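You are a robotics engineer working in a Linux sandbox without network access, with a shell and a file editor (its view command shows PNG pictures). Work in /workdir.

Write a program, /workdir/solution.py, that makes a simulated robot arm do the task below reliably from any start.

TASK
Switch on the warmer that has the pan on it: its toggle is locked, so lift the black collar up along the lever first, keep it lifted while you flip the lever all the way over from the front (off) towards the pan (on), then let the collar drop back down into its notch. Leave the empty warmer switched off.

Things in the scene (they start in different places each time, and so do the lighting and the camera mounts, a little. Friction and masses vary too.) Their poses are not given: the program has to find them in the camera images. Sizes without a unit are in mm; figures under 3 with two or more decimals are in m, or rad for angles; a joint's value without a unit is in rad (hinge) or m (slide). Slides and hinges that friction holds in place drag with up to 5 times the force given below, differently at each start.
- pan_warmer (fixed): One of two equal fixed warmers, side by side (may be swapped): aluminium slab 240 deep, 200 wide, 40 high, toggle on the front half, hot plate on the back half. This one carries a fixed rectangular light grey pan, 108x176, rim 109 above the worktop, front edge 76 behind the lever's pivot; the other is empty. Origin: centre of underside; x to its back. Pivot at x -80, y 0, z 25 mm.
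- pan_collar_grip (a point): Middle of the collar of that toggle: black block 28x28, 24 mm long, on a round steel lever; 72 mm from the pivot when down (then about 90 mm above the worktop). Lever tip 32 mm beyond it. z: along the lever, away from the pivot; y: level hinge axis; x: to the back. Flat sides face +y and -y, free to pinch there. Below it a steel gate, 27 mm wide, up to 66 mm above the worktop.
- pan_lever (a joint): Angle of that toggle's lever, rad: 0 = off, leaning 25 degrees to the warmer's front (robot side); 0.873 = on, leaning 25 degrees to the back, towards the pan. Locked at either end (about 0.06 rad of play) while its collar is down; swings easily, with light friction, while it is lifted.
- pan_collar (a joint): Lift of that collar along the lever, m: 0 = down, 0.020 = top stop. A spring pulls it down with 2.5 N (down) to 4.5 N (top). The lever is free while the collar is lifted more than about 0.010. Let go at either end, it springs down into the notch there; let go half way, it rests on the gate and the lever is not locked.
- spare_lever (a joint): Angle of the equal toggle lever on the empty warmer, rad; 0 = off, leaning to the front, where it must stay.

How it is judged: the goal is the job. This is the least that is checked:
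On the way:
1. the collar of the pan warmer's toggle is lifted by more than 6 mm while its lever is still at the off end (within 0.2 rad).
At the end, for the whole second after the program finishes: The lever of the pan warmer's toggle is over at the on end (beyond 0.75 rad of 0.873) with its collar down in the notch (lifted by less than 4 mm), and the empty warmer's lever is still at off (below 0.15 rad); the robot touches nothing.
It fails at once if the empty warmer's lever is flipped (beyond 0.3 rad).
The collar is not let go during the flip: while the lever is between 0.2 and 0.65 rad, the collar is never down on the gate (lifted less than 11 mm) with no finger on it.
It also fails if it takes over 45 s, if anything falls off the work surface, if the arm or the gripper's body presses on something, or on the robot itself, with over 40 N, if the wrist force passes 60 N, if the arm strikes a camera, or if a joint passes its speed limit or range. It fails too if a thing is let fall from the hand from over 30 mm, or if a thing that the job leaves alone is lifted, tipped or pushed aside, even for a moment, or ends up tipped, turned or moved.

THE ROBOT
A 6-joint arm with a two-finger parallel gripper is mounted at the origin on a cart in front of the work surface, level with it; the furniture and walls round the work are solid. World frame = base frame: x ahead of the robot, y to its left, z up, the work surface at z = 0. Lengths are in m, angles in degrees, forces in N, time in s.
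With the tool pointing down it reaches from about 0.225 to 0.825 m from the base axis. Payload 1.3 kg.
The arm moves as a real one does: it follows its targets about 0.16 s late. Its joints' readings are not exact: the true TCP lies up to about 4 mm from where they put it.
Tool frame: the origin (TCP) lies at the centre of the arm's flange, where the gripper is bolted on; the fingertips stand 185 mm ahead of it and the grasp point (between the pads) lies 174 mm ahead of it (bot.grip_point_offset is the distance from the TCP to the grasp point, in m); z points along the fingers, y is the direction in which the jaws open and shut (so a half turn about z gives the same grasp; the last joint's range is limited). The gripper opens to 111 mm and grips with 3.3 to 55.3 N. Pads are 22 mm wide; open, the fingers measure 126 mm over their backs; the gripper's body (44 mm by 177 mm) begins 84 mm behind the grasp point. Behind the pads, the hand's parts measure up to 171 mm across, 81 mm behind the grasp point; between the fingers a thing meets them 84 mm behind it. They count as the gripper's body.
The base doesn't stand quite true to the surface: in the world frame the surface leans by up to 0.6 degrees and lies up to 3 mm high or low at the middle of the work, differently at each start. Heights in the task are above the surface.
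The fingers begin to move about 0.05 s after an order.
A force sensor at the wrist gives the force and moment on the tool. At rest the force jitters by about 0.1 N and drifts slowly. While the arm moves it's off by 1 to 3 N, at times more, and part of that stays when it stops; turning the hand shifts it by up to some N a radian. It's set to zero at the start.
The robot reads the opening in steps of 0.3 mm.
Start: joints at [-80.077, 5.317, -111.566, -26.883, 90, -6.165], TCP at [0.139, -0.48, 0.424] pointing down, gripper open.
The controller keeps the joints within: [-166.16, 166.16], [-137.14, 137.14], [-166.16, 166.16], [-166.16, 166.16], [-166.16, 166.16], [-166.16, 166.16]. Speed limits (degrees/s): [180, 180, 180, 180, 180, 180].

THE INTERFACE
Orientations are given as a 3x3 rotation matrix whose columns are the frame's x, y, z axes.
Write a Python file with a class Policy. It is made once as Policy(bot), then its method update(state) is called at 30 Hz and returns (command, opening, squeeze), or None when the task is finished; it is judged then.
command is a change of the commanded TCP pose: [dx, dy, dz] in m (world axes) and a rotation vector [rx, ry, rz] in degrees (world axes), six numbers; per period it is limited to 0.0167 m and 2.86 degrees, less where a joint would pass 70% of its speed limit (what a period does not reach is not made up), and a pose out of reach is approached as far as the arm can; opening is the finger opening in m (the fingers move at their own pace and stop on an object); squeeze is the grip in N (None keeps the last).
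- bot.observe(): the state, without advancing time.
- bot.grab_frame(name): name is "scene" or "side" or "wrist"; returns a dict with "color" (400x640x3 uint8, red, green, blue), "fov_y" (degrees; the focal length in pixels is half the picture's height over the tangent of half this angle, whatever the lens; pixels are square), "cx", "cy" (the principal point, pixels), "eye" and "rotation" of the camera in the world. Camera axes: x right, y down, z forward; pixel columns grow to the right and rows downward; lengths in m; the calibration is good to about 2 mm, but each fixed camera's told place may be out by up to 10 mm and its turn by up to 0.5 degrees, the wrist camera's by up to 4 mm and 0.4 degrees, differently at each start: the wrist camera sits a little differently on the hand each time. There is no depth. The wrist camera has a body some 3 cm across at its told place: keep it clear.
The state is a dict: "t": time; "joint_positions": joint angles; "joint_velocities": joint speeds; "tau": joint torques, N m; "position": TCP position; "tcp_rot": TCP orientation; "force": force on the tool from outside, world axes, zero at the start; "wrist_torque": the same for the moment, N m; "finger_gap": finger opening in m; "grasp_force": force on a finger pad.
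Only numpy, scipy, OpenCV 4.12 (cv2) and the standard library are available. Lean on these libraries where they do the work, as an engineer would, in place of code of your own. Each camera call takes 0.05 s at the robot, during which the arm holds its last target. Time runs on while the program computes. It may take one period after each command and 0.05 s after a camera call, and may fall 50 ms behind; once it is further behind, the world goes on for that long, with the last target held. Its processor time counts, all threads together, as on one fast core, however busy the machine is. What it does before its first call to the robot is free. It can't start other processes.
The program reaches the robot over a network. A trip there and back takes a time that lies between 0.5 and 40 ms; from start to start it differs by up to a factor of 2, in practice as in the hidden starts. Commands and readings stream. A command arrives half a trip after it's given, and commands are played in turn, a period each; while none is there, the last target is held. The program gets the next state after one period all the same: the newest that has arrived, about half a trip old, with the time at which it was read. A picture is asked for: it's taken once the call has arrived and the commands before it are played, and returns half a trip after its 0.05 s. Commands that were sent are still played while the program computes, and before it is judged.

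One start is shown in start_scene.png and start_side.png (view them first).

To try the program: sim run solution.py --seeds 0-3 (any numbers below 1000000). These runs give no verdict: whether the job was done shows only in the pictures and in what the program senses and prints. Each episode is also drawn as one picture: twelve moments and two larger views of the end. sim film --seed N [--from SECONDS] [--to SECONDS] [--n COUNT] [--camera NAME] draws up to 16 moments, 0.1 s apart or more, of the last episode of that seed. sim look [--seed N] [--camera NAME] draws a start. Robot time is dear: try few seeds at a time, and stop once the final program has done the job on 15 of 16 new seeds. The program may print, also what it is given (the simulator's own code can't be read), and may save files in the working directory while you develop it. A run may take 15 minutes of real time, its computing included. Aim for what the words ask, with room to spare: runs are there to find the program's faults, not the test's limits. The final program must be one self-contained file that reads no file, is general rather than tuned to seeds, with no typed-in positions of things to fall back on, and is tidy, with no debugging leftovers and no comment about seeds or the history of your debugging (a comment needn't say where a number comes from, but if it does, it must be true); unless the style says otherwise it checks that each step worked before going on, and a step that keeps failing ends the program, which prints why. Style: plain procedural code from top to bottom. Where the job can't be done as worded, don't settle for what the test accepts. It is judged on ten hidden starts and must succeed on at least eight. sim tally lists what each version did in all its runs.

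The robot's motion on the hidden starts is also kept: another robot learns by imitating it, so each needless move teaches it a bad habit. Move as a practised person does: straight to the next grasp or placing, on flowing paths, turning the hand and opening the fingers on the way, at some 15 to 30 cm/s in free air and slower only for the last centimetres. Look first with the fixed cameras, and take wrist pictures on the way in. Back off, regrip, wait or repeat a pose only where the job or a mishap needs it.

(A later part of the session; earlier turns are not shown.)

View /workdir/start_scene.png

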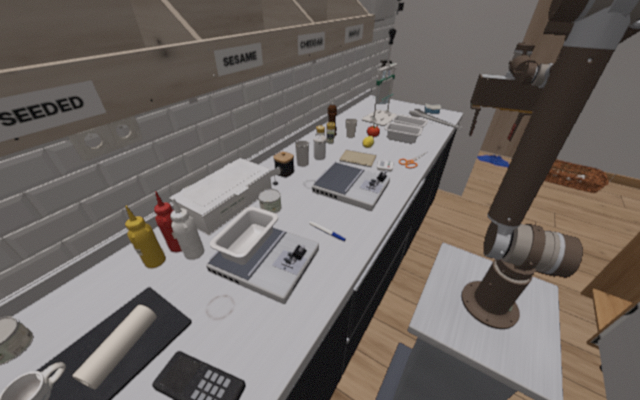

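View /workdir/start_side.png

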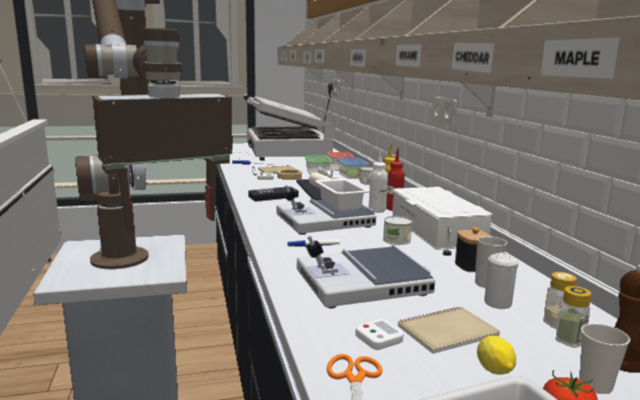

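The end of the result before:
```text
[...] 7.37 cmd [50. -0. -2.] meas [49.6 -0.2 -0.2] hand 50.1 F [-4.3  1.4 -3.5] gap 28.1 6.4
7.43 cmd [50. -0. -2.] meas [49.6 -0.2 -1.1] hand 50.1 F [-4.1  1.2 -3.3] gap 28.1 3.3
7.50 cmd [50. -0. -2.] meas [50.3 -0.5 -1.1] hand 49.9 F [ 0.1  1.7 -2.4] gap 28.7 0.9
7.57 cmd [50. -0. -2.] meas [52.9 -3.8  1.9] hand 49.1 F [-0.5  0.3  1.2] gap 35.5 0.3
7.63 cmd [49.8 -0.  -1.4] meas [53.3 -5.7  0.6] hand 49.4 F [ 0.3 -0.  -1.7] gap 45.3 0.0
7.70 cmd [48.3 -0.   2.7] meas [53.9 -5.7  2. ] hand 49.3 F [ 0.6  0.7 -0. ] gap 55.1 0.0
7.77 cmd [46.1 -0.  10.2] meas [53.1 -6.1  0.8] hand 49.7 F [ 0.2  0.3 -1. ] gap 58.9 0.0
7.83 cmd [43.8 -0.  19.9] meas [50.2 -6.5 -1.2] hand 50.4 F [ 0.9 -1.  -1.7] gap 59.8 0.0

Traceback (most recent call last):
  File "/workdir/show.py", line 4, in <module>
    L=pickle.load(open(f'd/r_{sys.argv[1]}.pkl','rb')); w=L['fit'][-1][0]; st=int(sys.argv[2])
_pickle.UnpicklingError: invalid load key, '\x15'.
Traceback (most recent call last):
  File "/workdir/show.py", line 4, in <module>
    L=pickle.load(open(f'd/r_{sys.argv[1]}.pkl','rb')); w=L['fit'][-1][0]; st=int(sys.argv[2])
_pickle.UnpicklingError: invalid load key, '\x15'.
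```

```bash
cd /workdir; sim run solution.py --seeds 100-107
```

```text
seed 100: ran (9.84 s)
  peaks (forces smoothed over 0.04 s; joint_speed as a share of its limit): {'wrist_N': 8.55, 'joint_speed': 0.41}
  printed:
    Switched on: the lever is seen at 0.84 rad with its collar down.
seed 101: ran (8.23 s, 0.05 s of it while the program computed)
  peaks (forces smoothed over 0.04 s; joint_speed as a share of its limit): {'wrist_N': 5.77, 'joint_speed': 0.42}
  printed:
    Switched on: the lever is seen at 0.86 rad with its collar down.
seed 102: ran (9.77 s, 0.05 s of it while the program computed)
  peaks (forces smoothed over 0.04 s; joint_speed as a share of its limit): {'wrist_N': 6.19, 'joint_speed': 0.42}
  printed:
    Switched on: the lever is seen at 0.87 rad with its collar down.
seed 103: ran (8.1 s, 0.05 s of it while the program computed)
  peaks (forces smoothed over 0.04 s; joint_speed as a share of its limit): {'wrist_N': 6.77, 'joint_speed': 0.33}
  printed:
    Switched on: the lever is seen at 0.85 rad with its collar down.
seed 104: ran (9.75 s, 0.06 s of it while the program computed)
  peaks (forces smoothed over 0.04 s; joint_speed as a share of its limit): {'wrist_N': 7.48, 'joint_speed': 0.4}
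  printed:
    Switched on: the lever is seen at 0.87 rad with its collar down.
seed 105: ran (9.82 s)
  peaks (forces smoothed over 0.04 s; joint_speed as a share of its limit): {'wrist_N': 6.37, 'joint_speed': 0.43}
  printed:
    Switched on: the lever is seen at 0.88 rad with its collar down.
seed 106: ran (8.13 s, 0.05 s of it while the program computed)
  peaks (forces smoothed over 0.04 s; joint_speed as a share of its limit): {'wrist_N': 7.7, 'joint_speed': 0.4}
  printed:
    Switched on: the lever is seen at 0.86 rad with its collar down.
seed 107: ran (9.63 s, 0.06 s of it while the program computed)
  peaks (forces smoothed over 0.04 s; joint_speed as a share of its limit): {'wrist_N': 9.51, 'joint_speed': 0.47}
  printed:
    Switched on: the lever is seen at 0.85 rad with its collar down.
seed 100 drawn, picture: /workdir/pics/film_34_100.png
seed 101 drawn, picture: /workdir/pics/film_34_101.png
seed 102 drawn, picture: /workdir/pics/film_34_102.png
seed 103 drawn, picture: /workdir/pics/film_34_103.png
seed 104 drawn, picture: /workdir/pics/film_34_104.png
seed 105 drawn, picture: /workdir/pics/film_34_105.png
seed 106 drawn, picture: /workdir/pics/film_34_106.png
seed 107 drawn, picture: /workdir/pics/film_34_107.png
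8 run
```

```bash
cd /workdir; sim run solution.py --seeds 108-115; python3 - <<'E'
import cv2,glob,numpy as np
for b,r in enumerate((range(100,108),range(108,116))):
    ims=[]
    for s in r:
        im=cv2.imread(glob.glob(f'pics/film_*_{s}.png')[0])[675:]
        im=np.hstack([im[100:380,160:440],im[100:380,780:1100]]); im=cv2.resize(im,None,fx=1.6,fy=1.6,interpolation=2)
        cv2.putText(im,str(s),(5,30),0,1,(0,0,255),2); ims.append(im)
    cv2.imwrite(f'pics/ends{b}.png',np.vstack([np.hstack(ims[i:i+2]) for i in range(0,8,2)]))
E
sim tally
```

View /workdir/pics/ends0.png

View /workdir/pics/ends1.png

```text
seed 108: ran (9.74 s, 0.06 s of it while the program computed)
  peaks (forces smoothed over 0.04 s; joint_speed as a share of its limit): {'wrist_N': 7.83, 'joint_speed': 0.43}
  printed:
    Switched on: the lever is seen at 0.84 rad with its collar down.
seed 109: ran (8.13 s, 0.06 s of it while the program computed)
  peaks (forces smoothed over 0.04 s; joint_speed as a share of its limit): {'wrist_N': 7.98, 'joint_speed': 0.42}
  printed:
    Switched on: the lever is seen at 0.86 rad with its collar down.
seed 110: ran (8.27 s, 0.06 s of it while the program computed)
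  peaks (forces smoothed over 0.04 s; joint_speed as a share of its limit): {'wrist_N': 5.81, 'joint_speed': 0.43}
  printed:
    Switched on: the lever is seen at 0.87 rad with its collar down.
seed 111: ran (9.41 s, 0.05 s of it while the program computed)
  peaks (forces smoothed over 0.04 s; joint_speed as a share of its limit): {'wrist_N': 5.85, 'joint_speed': 0.49}
  printed:
    Switched on: the lever is seen at 0.87 rad with its collar down.
seed 112: ran (9.94 s, 0.06 s of it while the program computed)
  peaks (forces smoothed over 0.04 s; joint_speed as a share of its limit): {'wrist_N': 11.41, 'joint_speed': 0.36}
  printed:
    Switched on: the lever is seen at 0.81 rad with its collar down.
seed 113: ran (9.5 s, 0.05 s of it while the program computed)
  peaks (forces smoothed over 0.04 s; joint_speed as a share of its limit): {'wrist_N': 9.18, 'joint_speed': 0.48}
  printed:
    Switched on: the lever is seen at 0.84 rad with its collar down.
seed 114: ran (8.16 s)
  peaks (forces smoothed over 0.04 s; joint_speed as a share of its limit): {'wrist_N': 5.41, 'joint_speed': 0.39}
  printed:
    Switched on: the lever is seen at 0.87 rad with its collar down.
seed 115: ran (7.92 s)
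  peaks (forces smoothed over 0.04 s; joint_speed as a share of its limit): {'wrist_N': 6.42, 'joint_speed': 0.34}
  printed:
    Switched on: the lever is seen at 0.89 rad with its collar down.
seed 108 drawn, picture: /workdir/pics/film_42_108.png
seed 109 drawn, picture: /workdir/pics/film_42_109.png
seed 110 drawn, picture: /workdir/pics/film_42_110.png
seed 111 drawn, picture: /workdir/pics/film_42_111.png
seed 112 drawn, picture: /workdir/pics/film_42_112.png
seed 113 drawn, picture: /workdir/pics/film_42_113.png
seed 114 drawn, picture: /workdir/pics/film_42_114.png
seed 115 drawn, picture: /workdir/pics/film_42_115.png
8 run
version 1, probe.py: 12 runs, on seeds 0-11; peak wrist force 2 N, highest fall 0 mm
version 2, probe2.py: 2 runs, on seeds 1-2; peak wrist force 2 N, highest fall 0 mm
version 3, dev.py: 2 runs, on seeds 1-2; peak wrist force 8 N, highest fall 0 mm
version 4, dev.py: 4 runs, on seeds 3-6; peak wrist force 7 N, highest fall 0 mm
version 5, fault.py: 1 runs, on seeds 7; peak wrist force 29 N, highest fall 0 mm
version 6, fault.py: 1 runs, on seeds 7; peak wrist force 2 N, highest fall 0 mm
version 7, fault.py: 1 runs, on seeds 7; peak wrist force 27 N, highest fall 0 mm
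version 8, dev.py: 3 runs, on seeds 2-3,7; peak wrist force 7 N, highest fall 0 mm
version 9, solution.py as it stands: 16 runs, on seeds 100-115; peak wrist force 11 N, highest fall 0 mm
```

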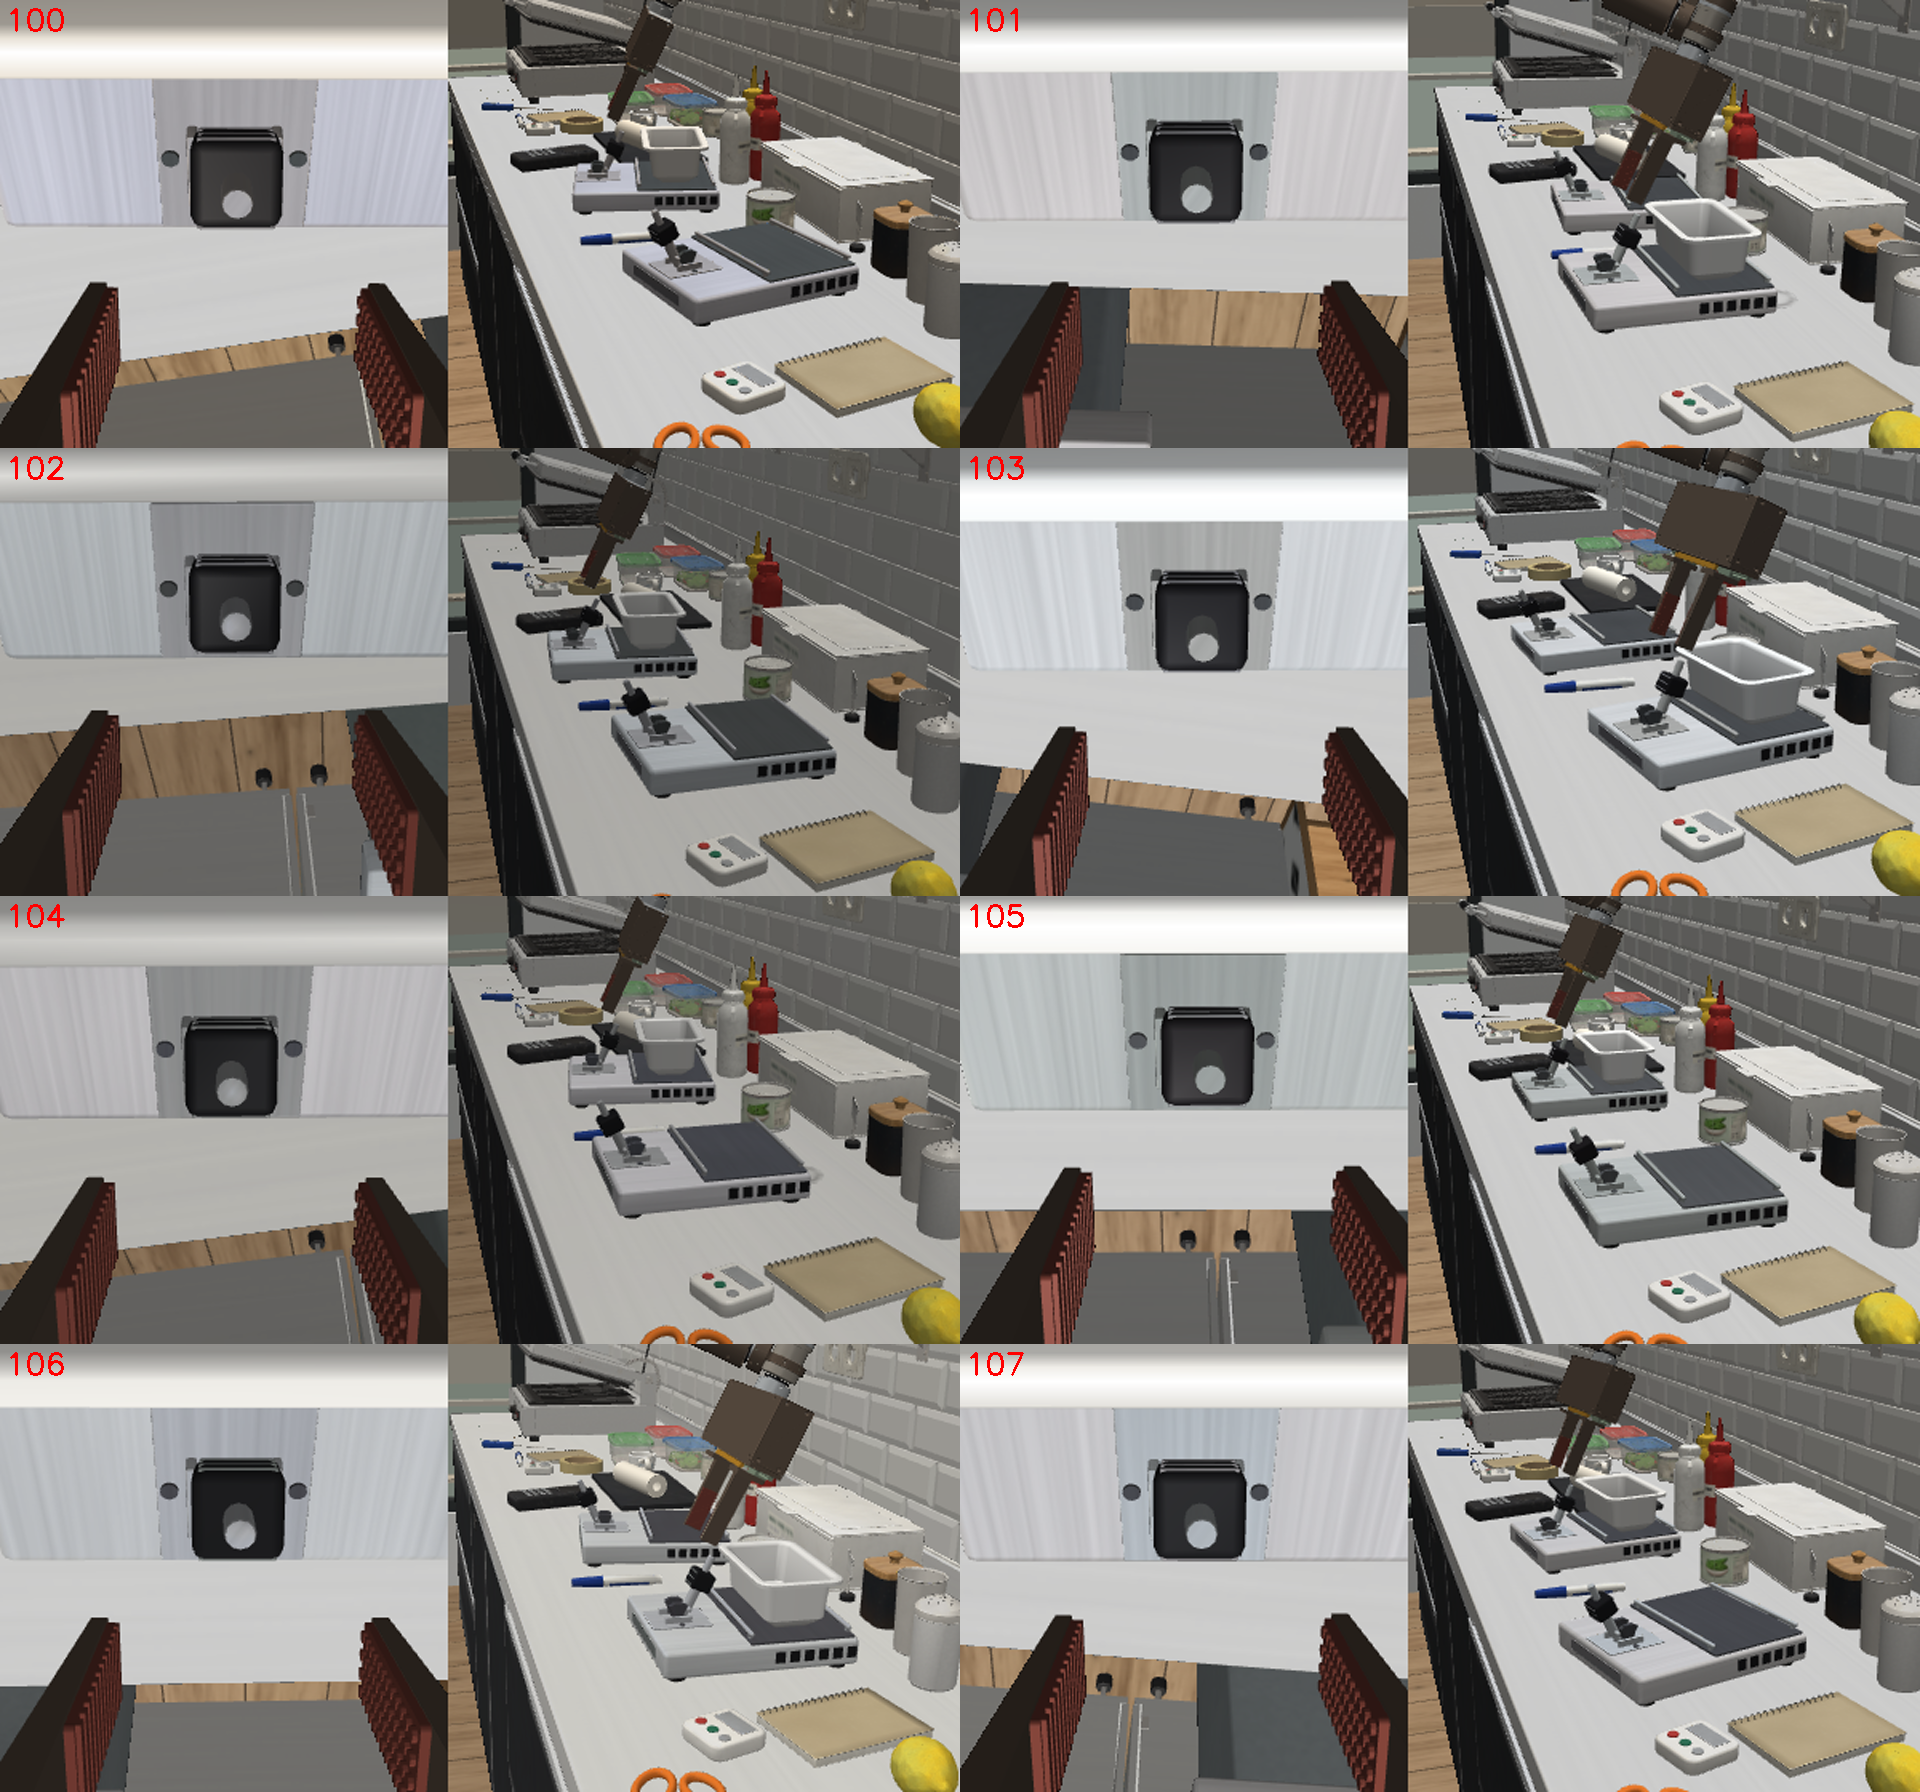

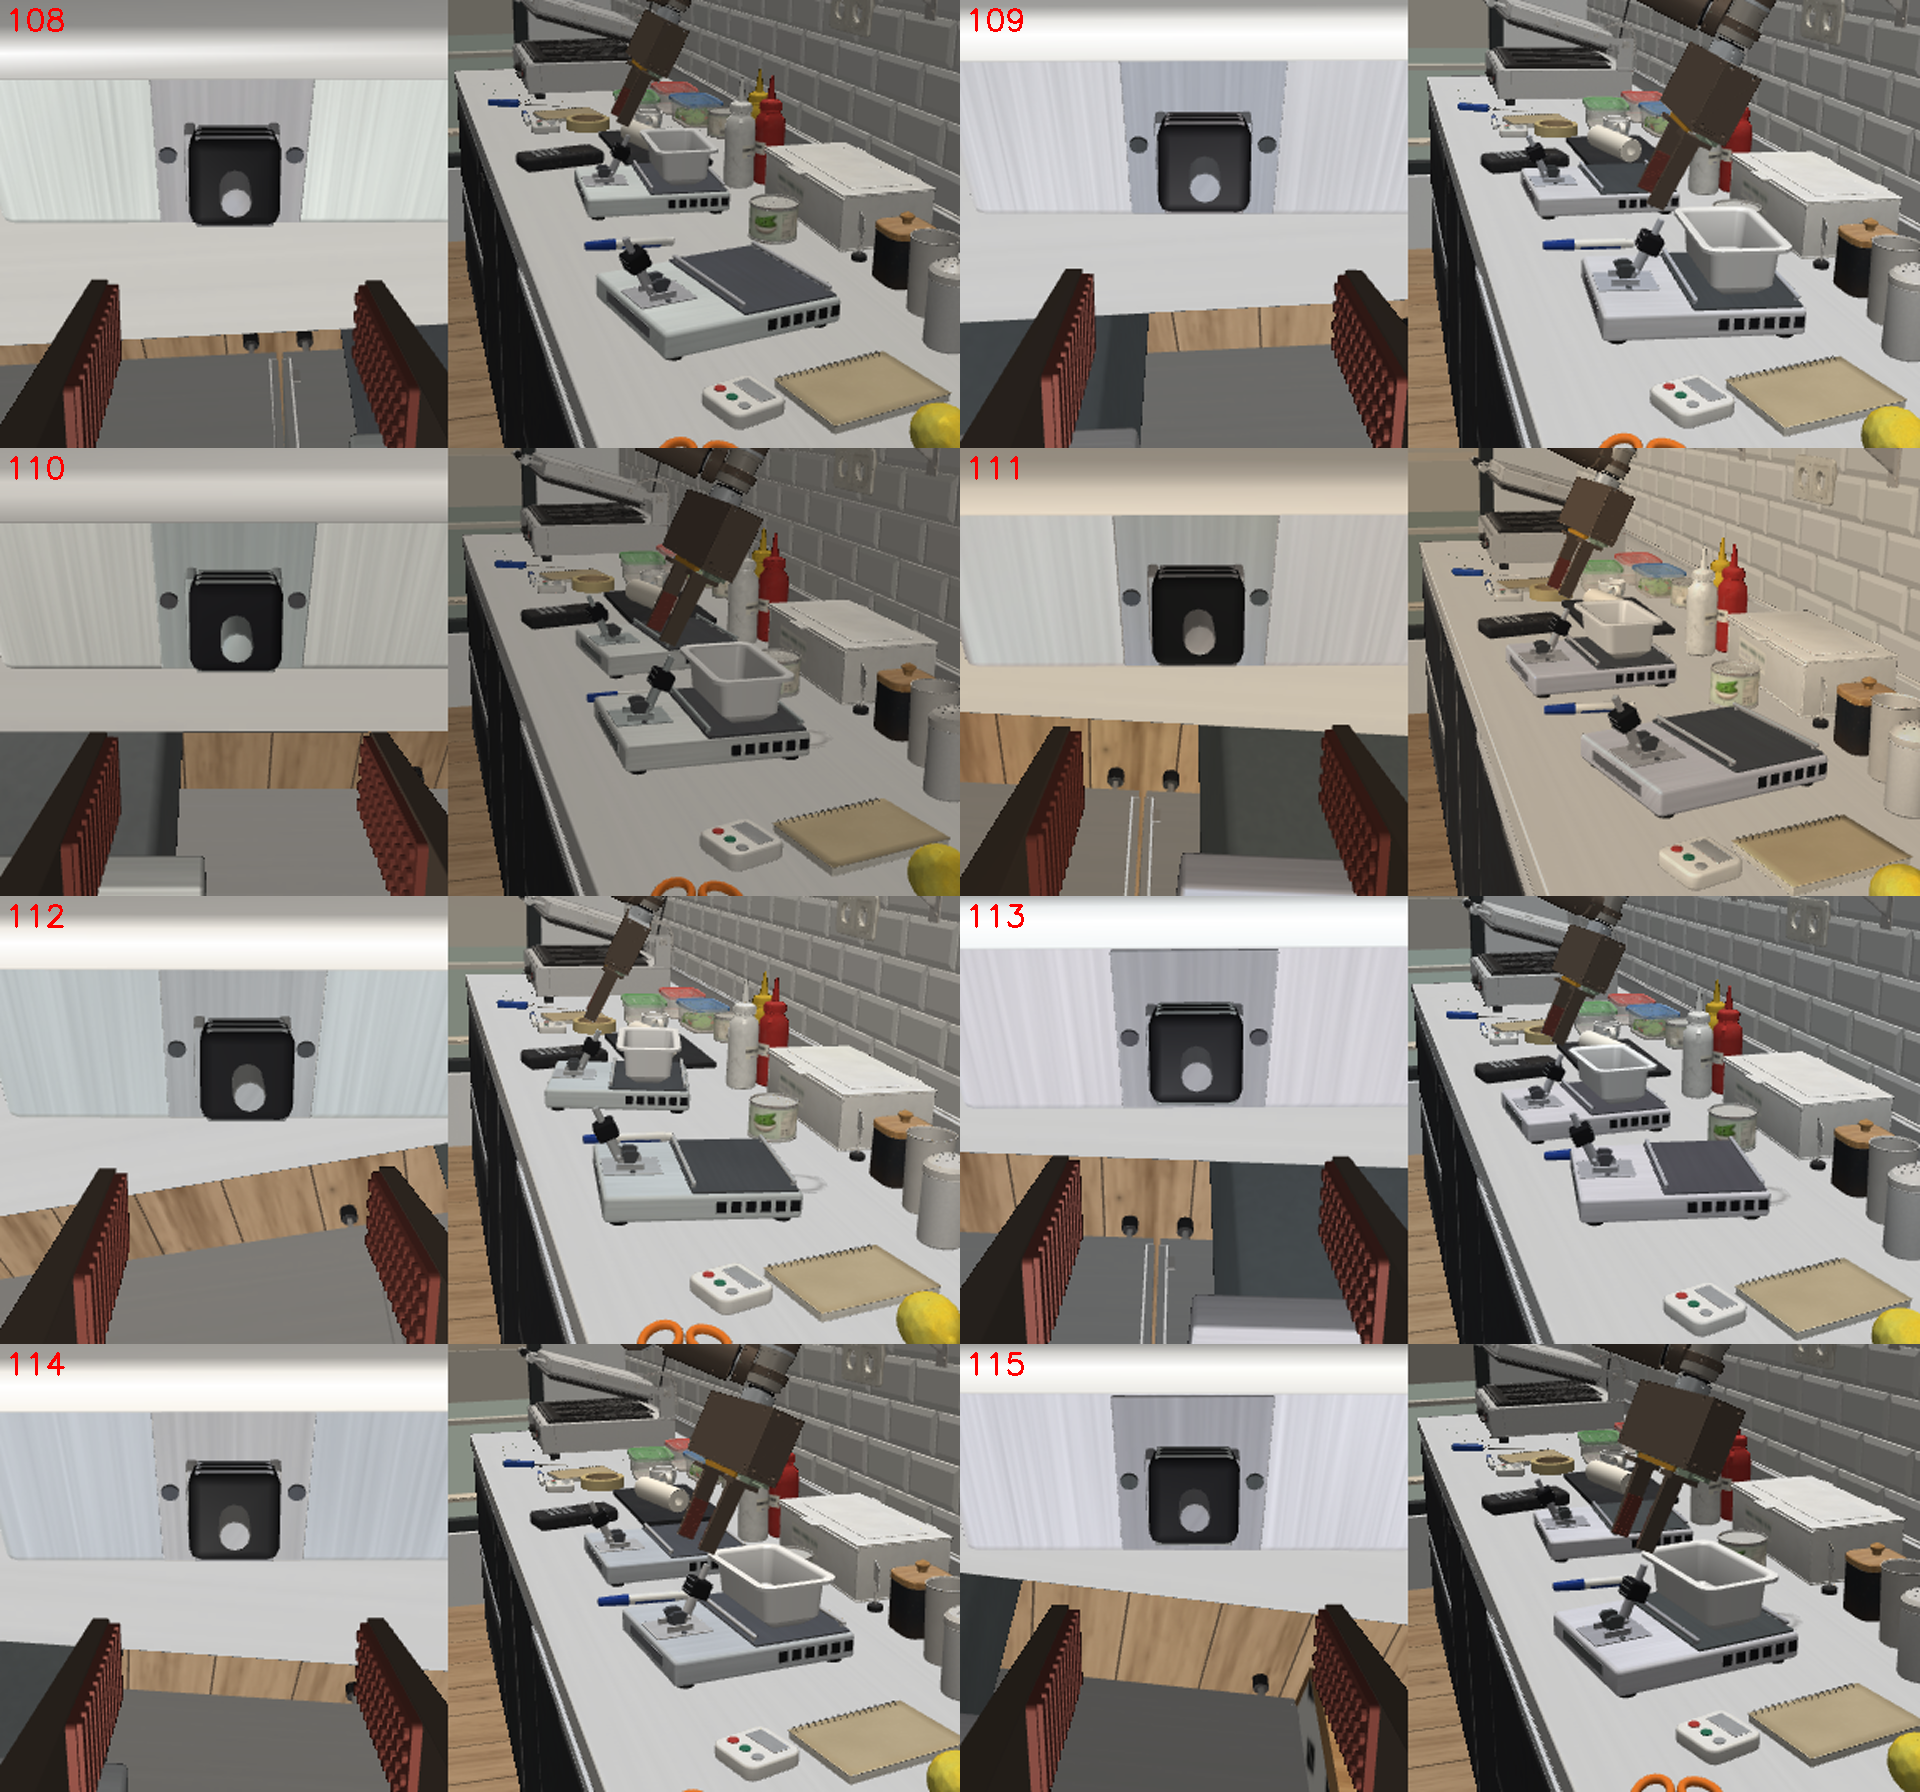

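```bash
cd /workdir; sim film --seed 112 --from 4.2 --to 8.7 --n 16 --camera wrist; mkdir -p dev; mv *.py o.txt d dev/ ; mv dev/solution.py .; rm -rf __pycache__; ls; ls -t pics | head -1; cp pics/$(ls -t pics | head -1) pics/last.png
```

View /workdir/pics/last.png

```text
picture: /workdir/pics/part_0_112.png
dev
pics
solution.py
start_scene.png
start_side.png
part_0_112.png
```

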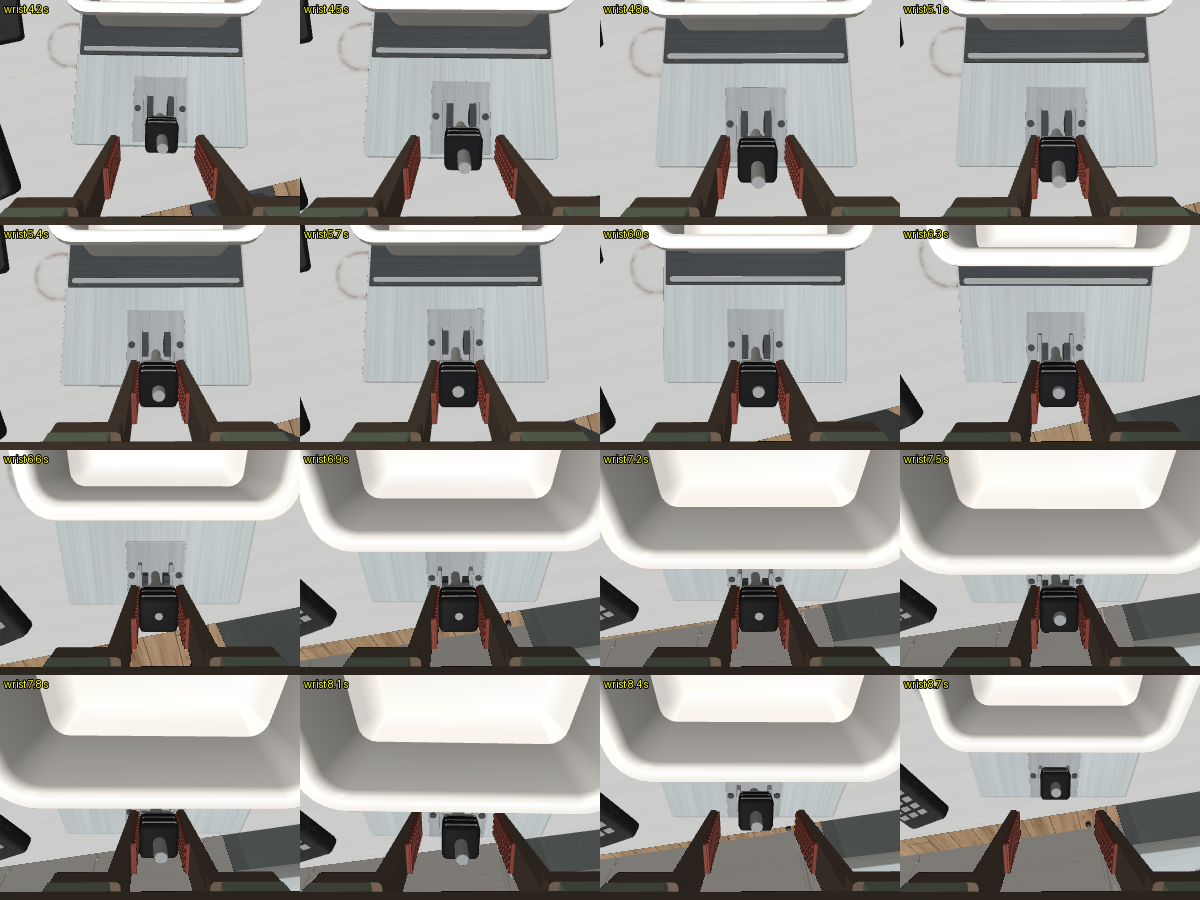

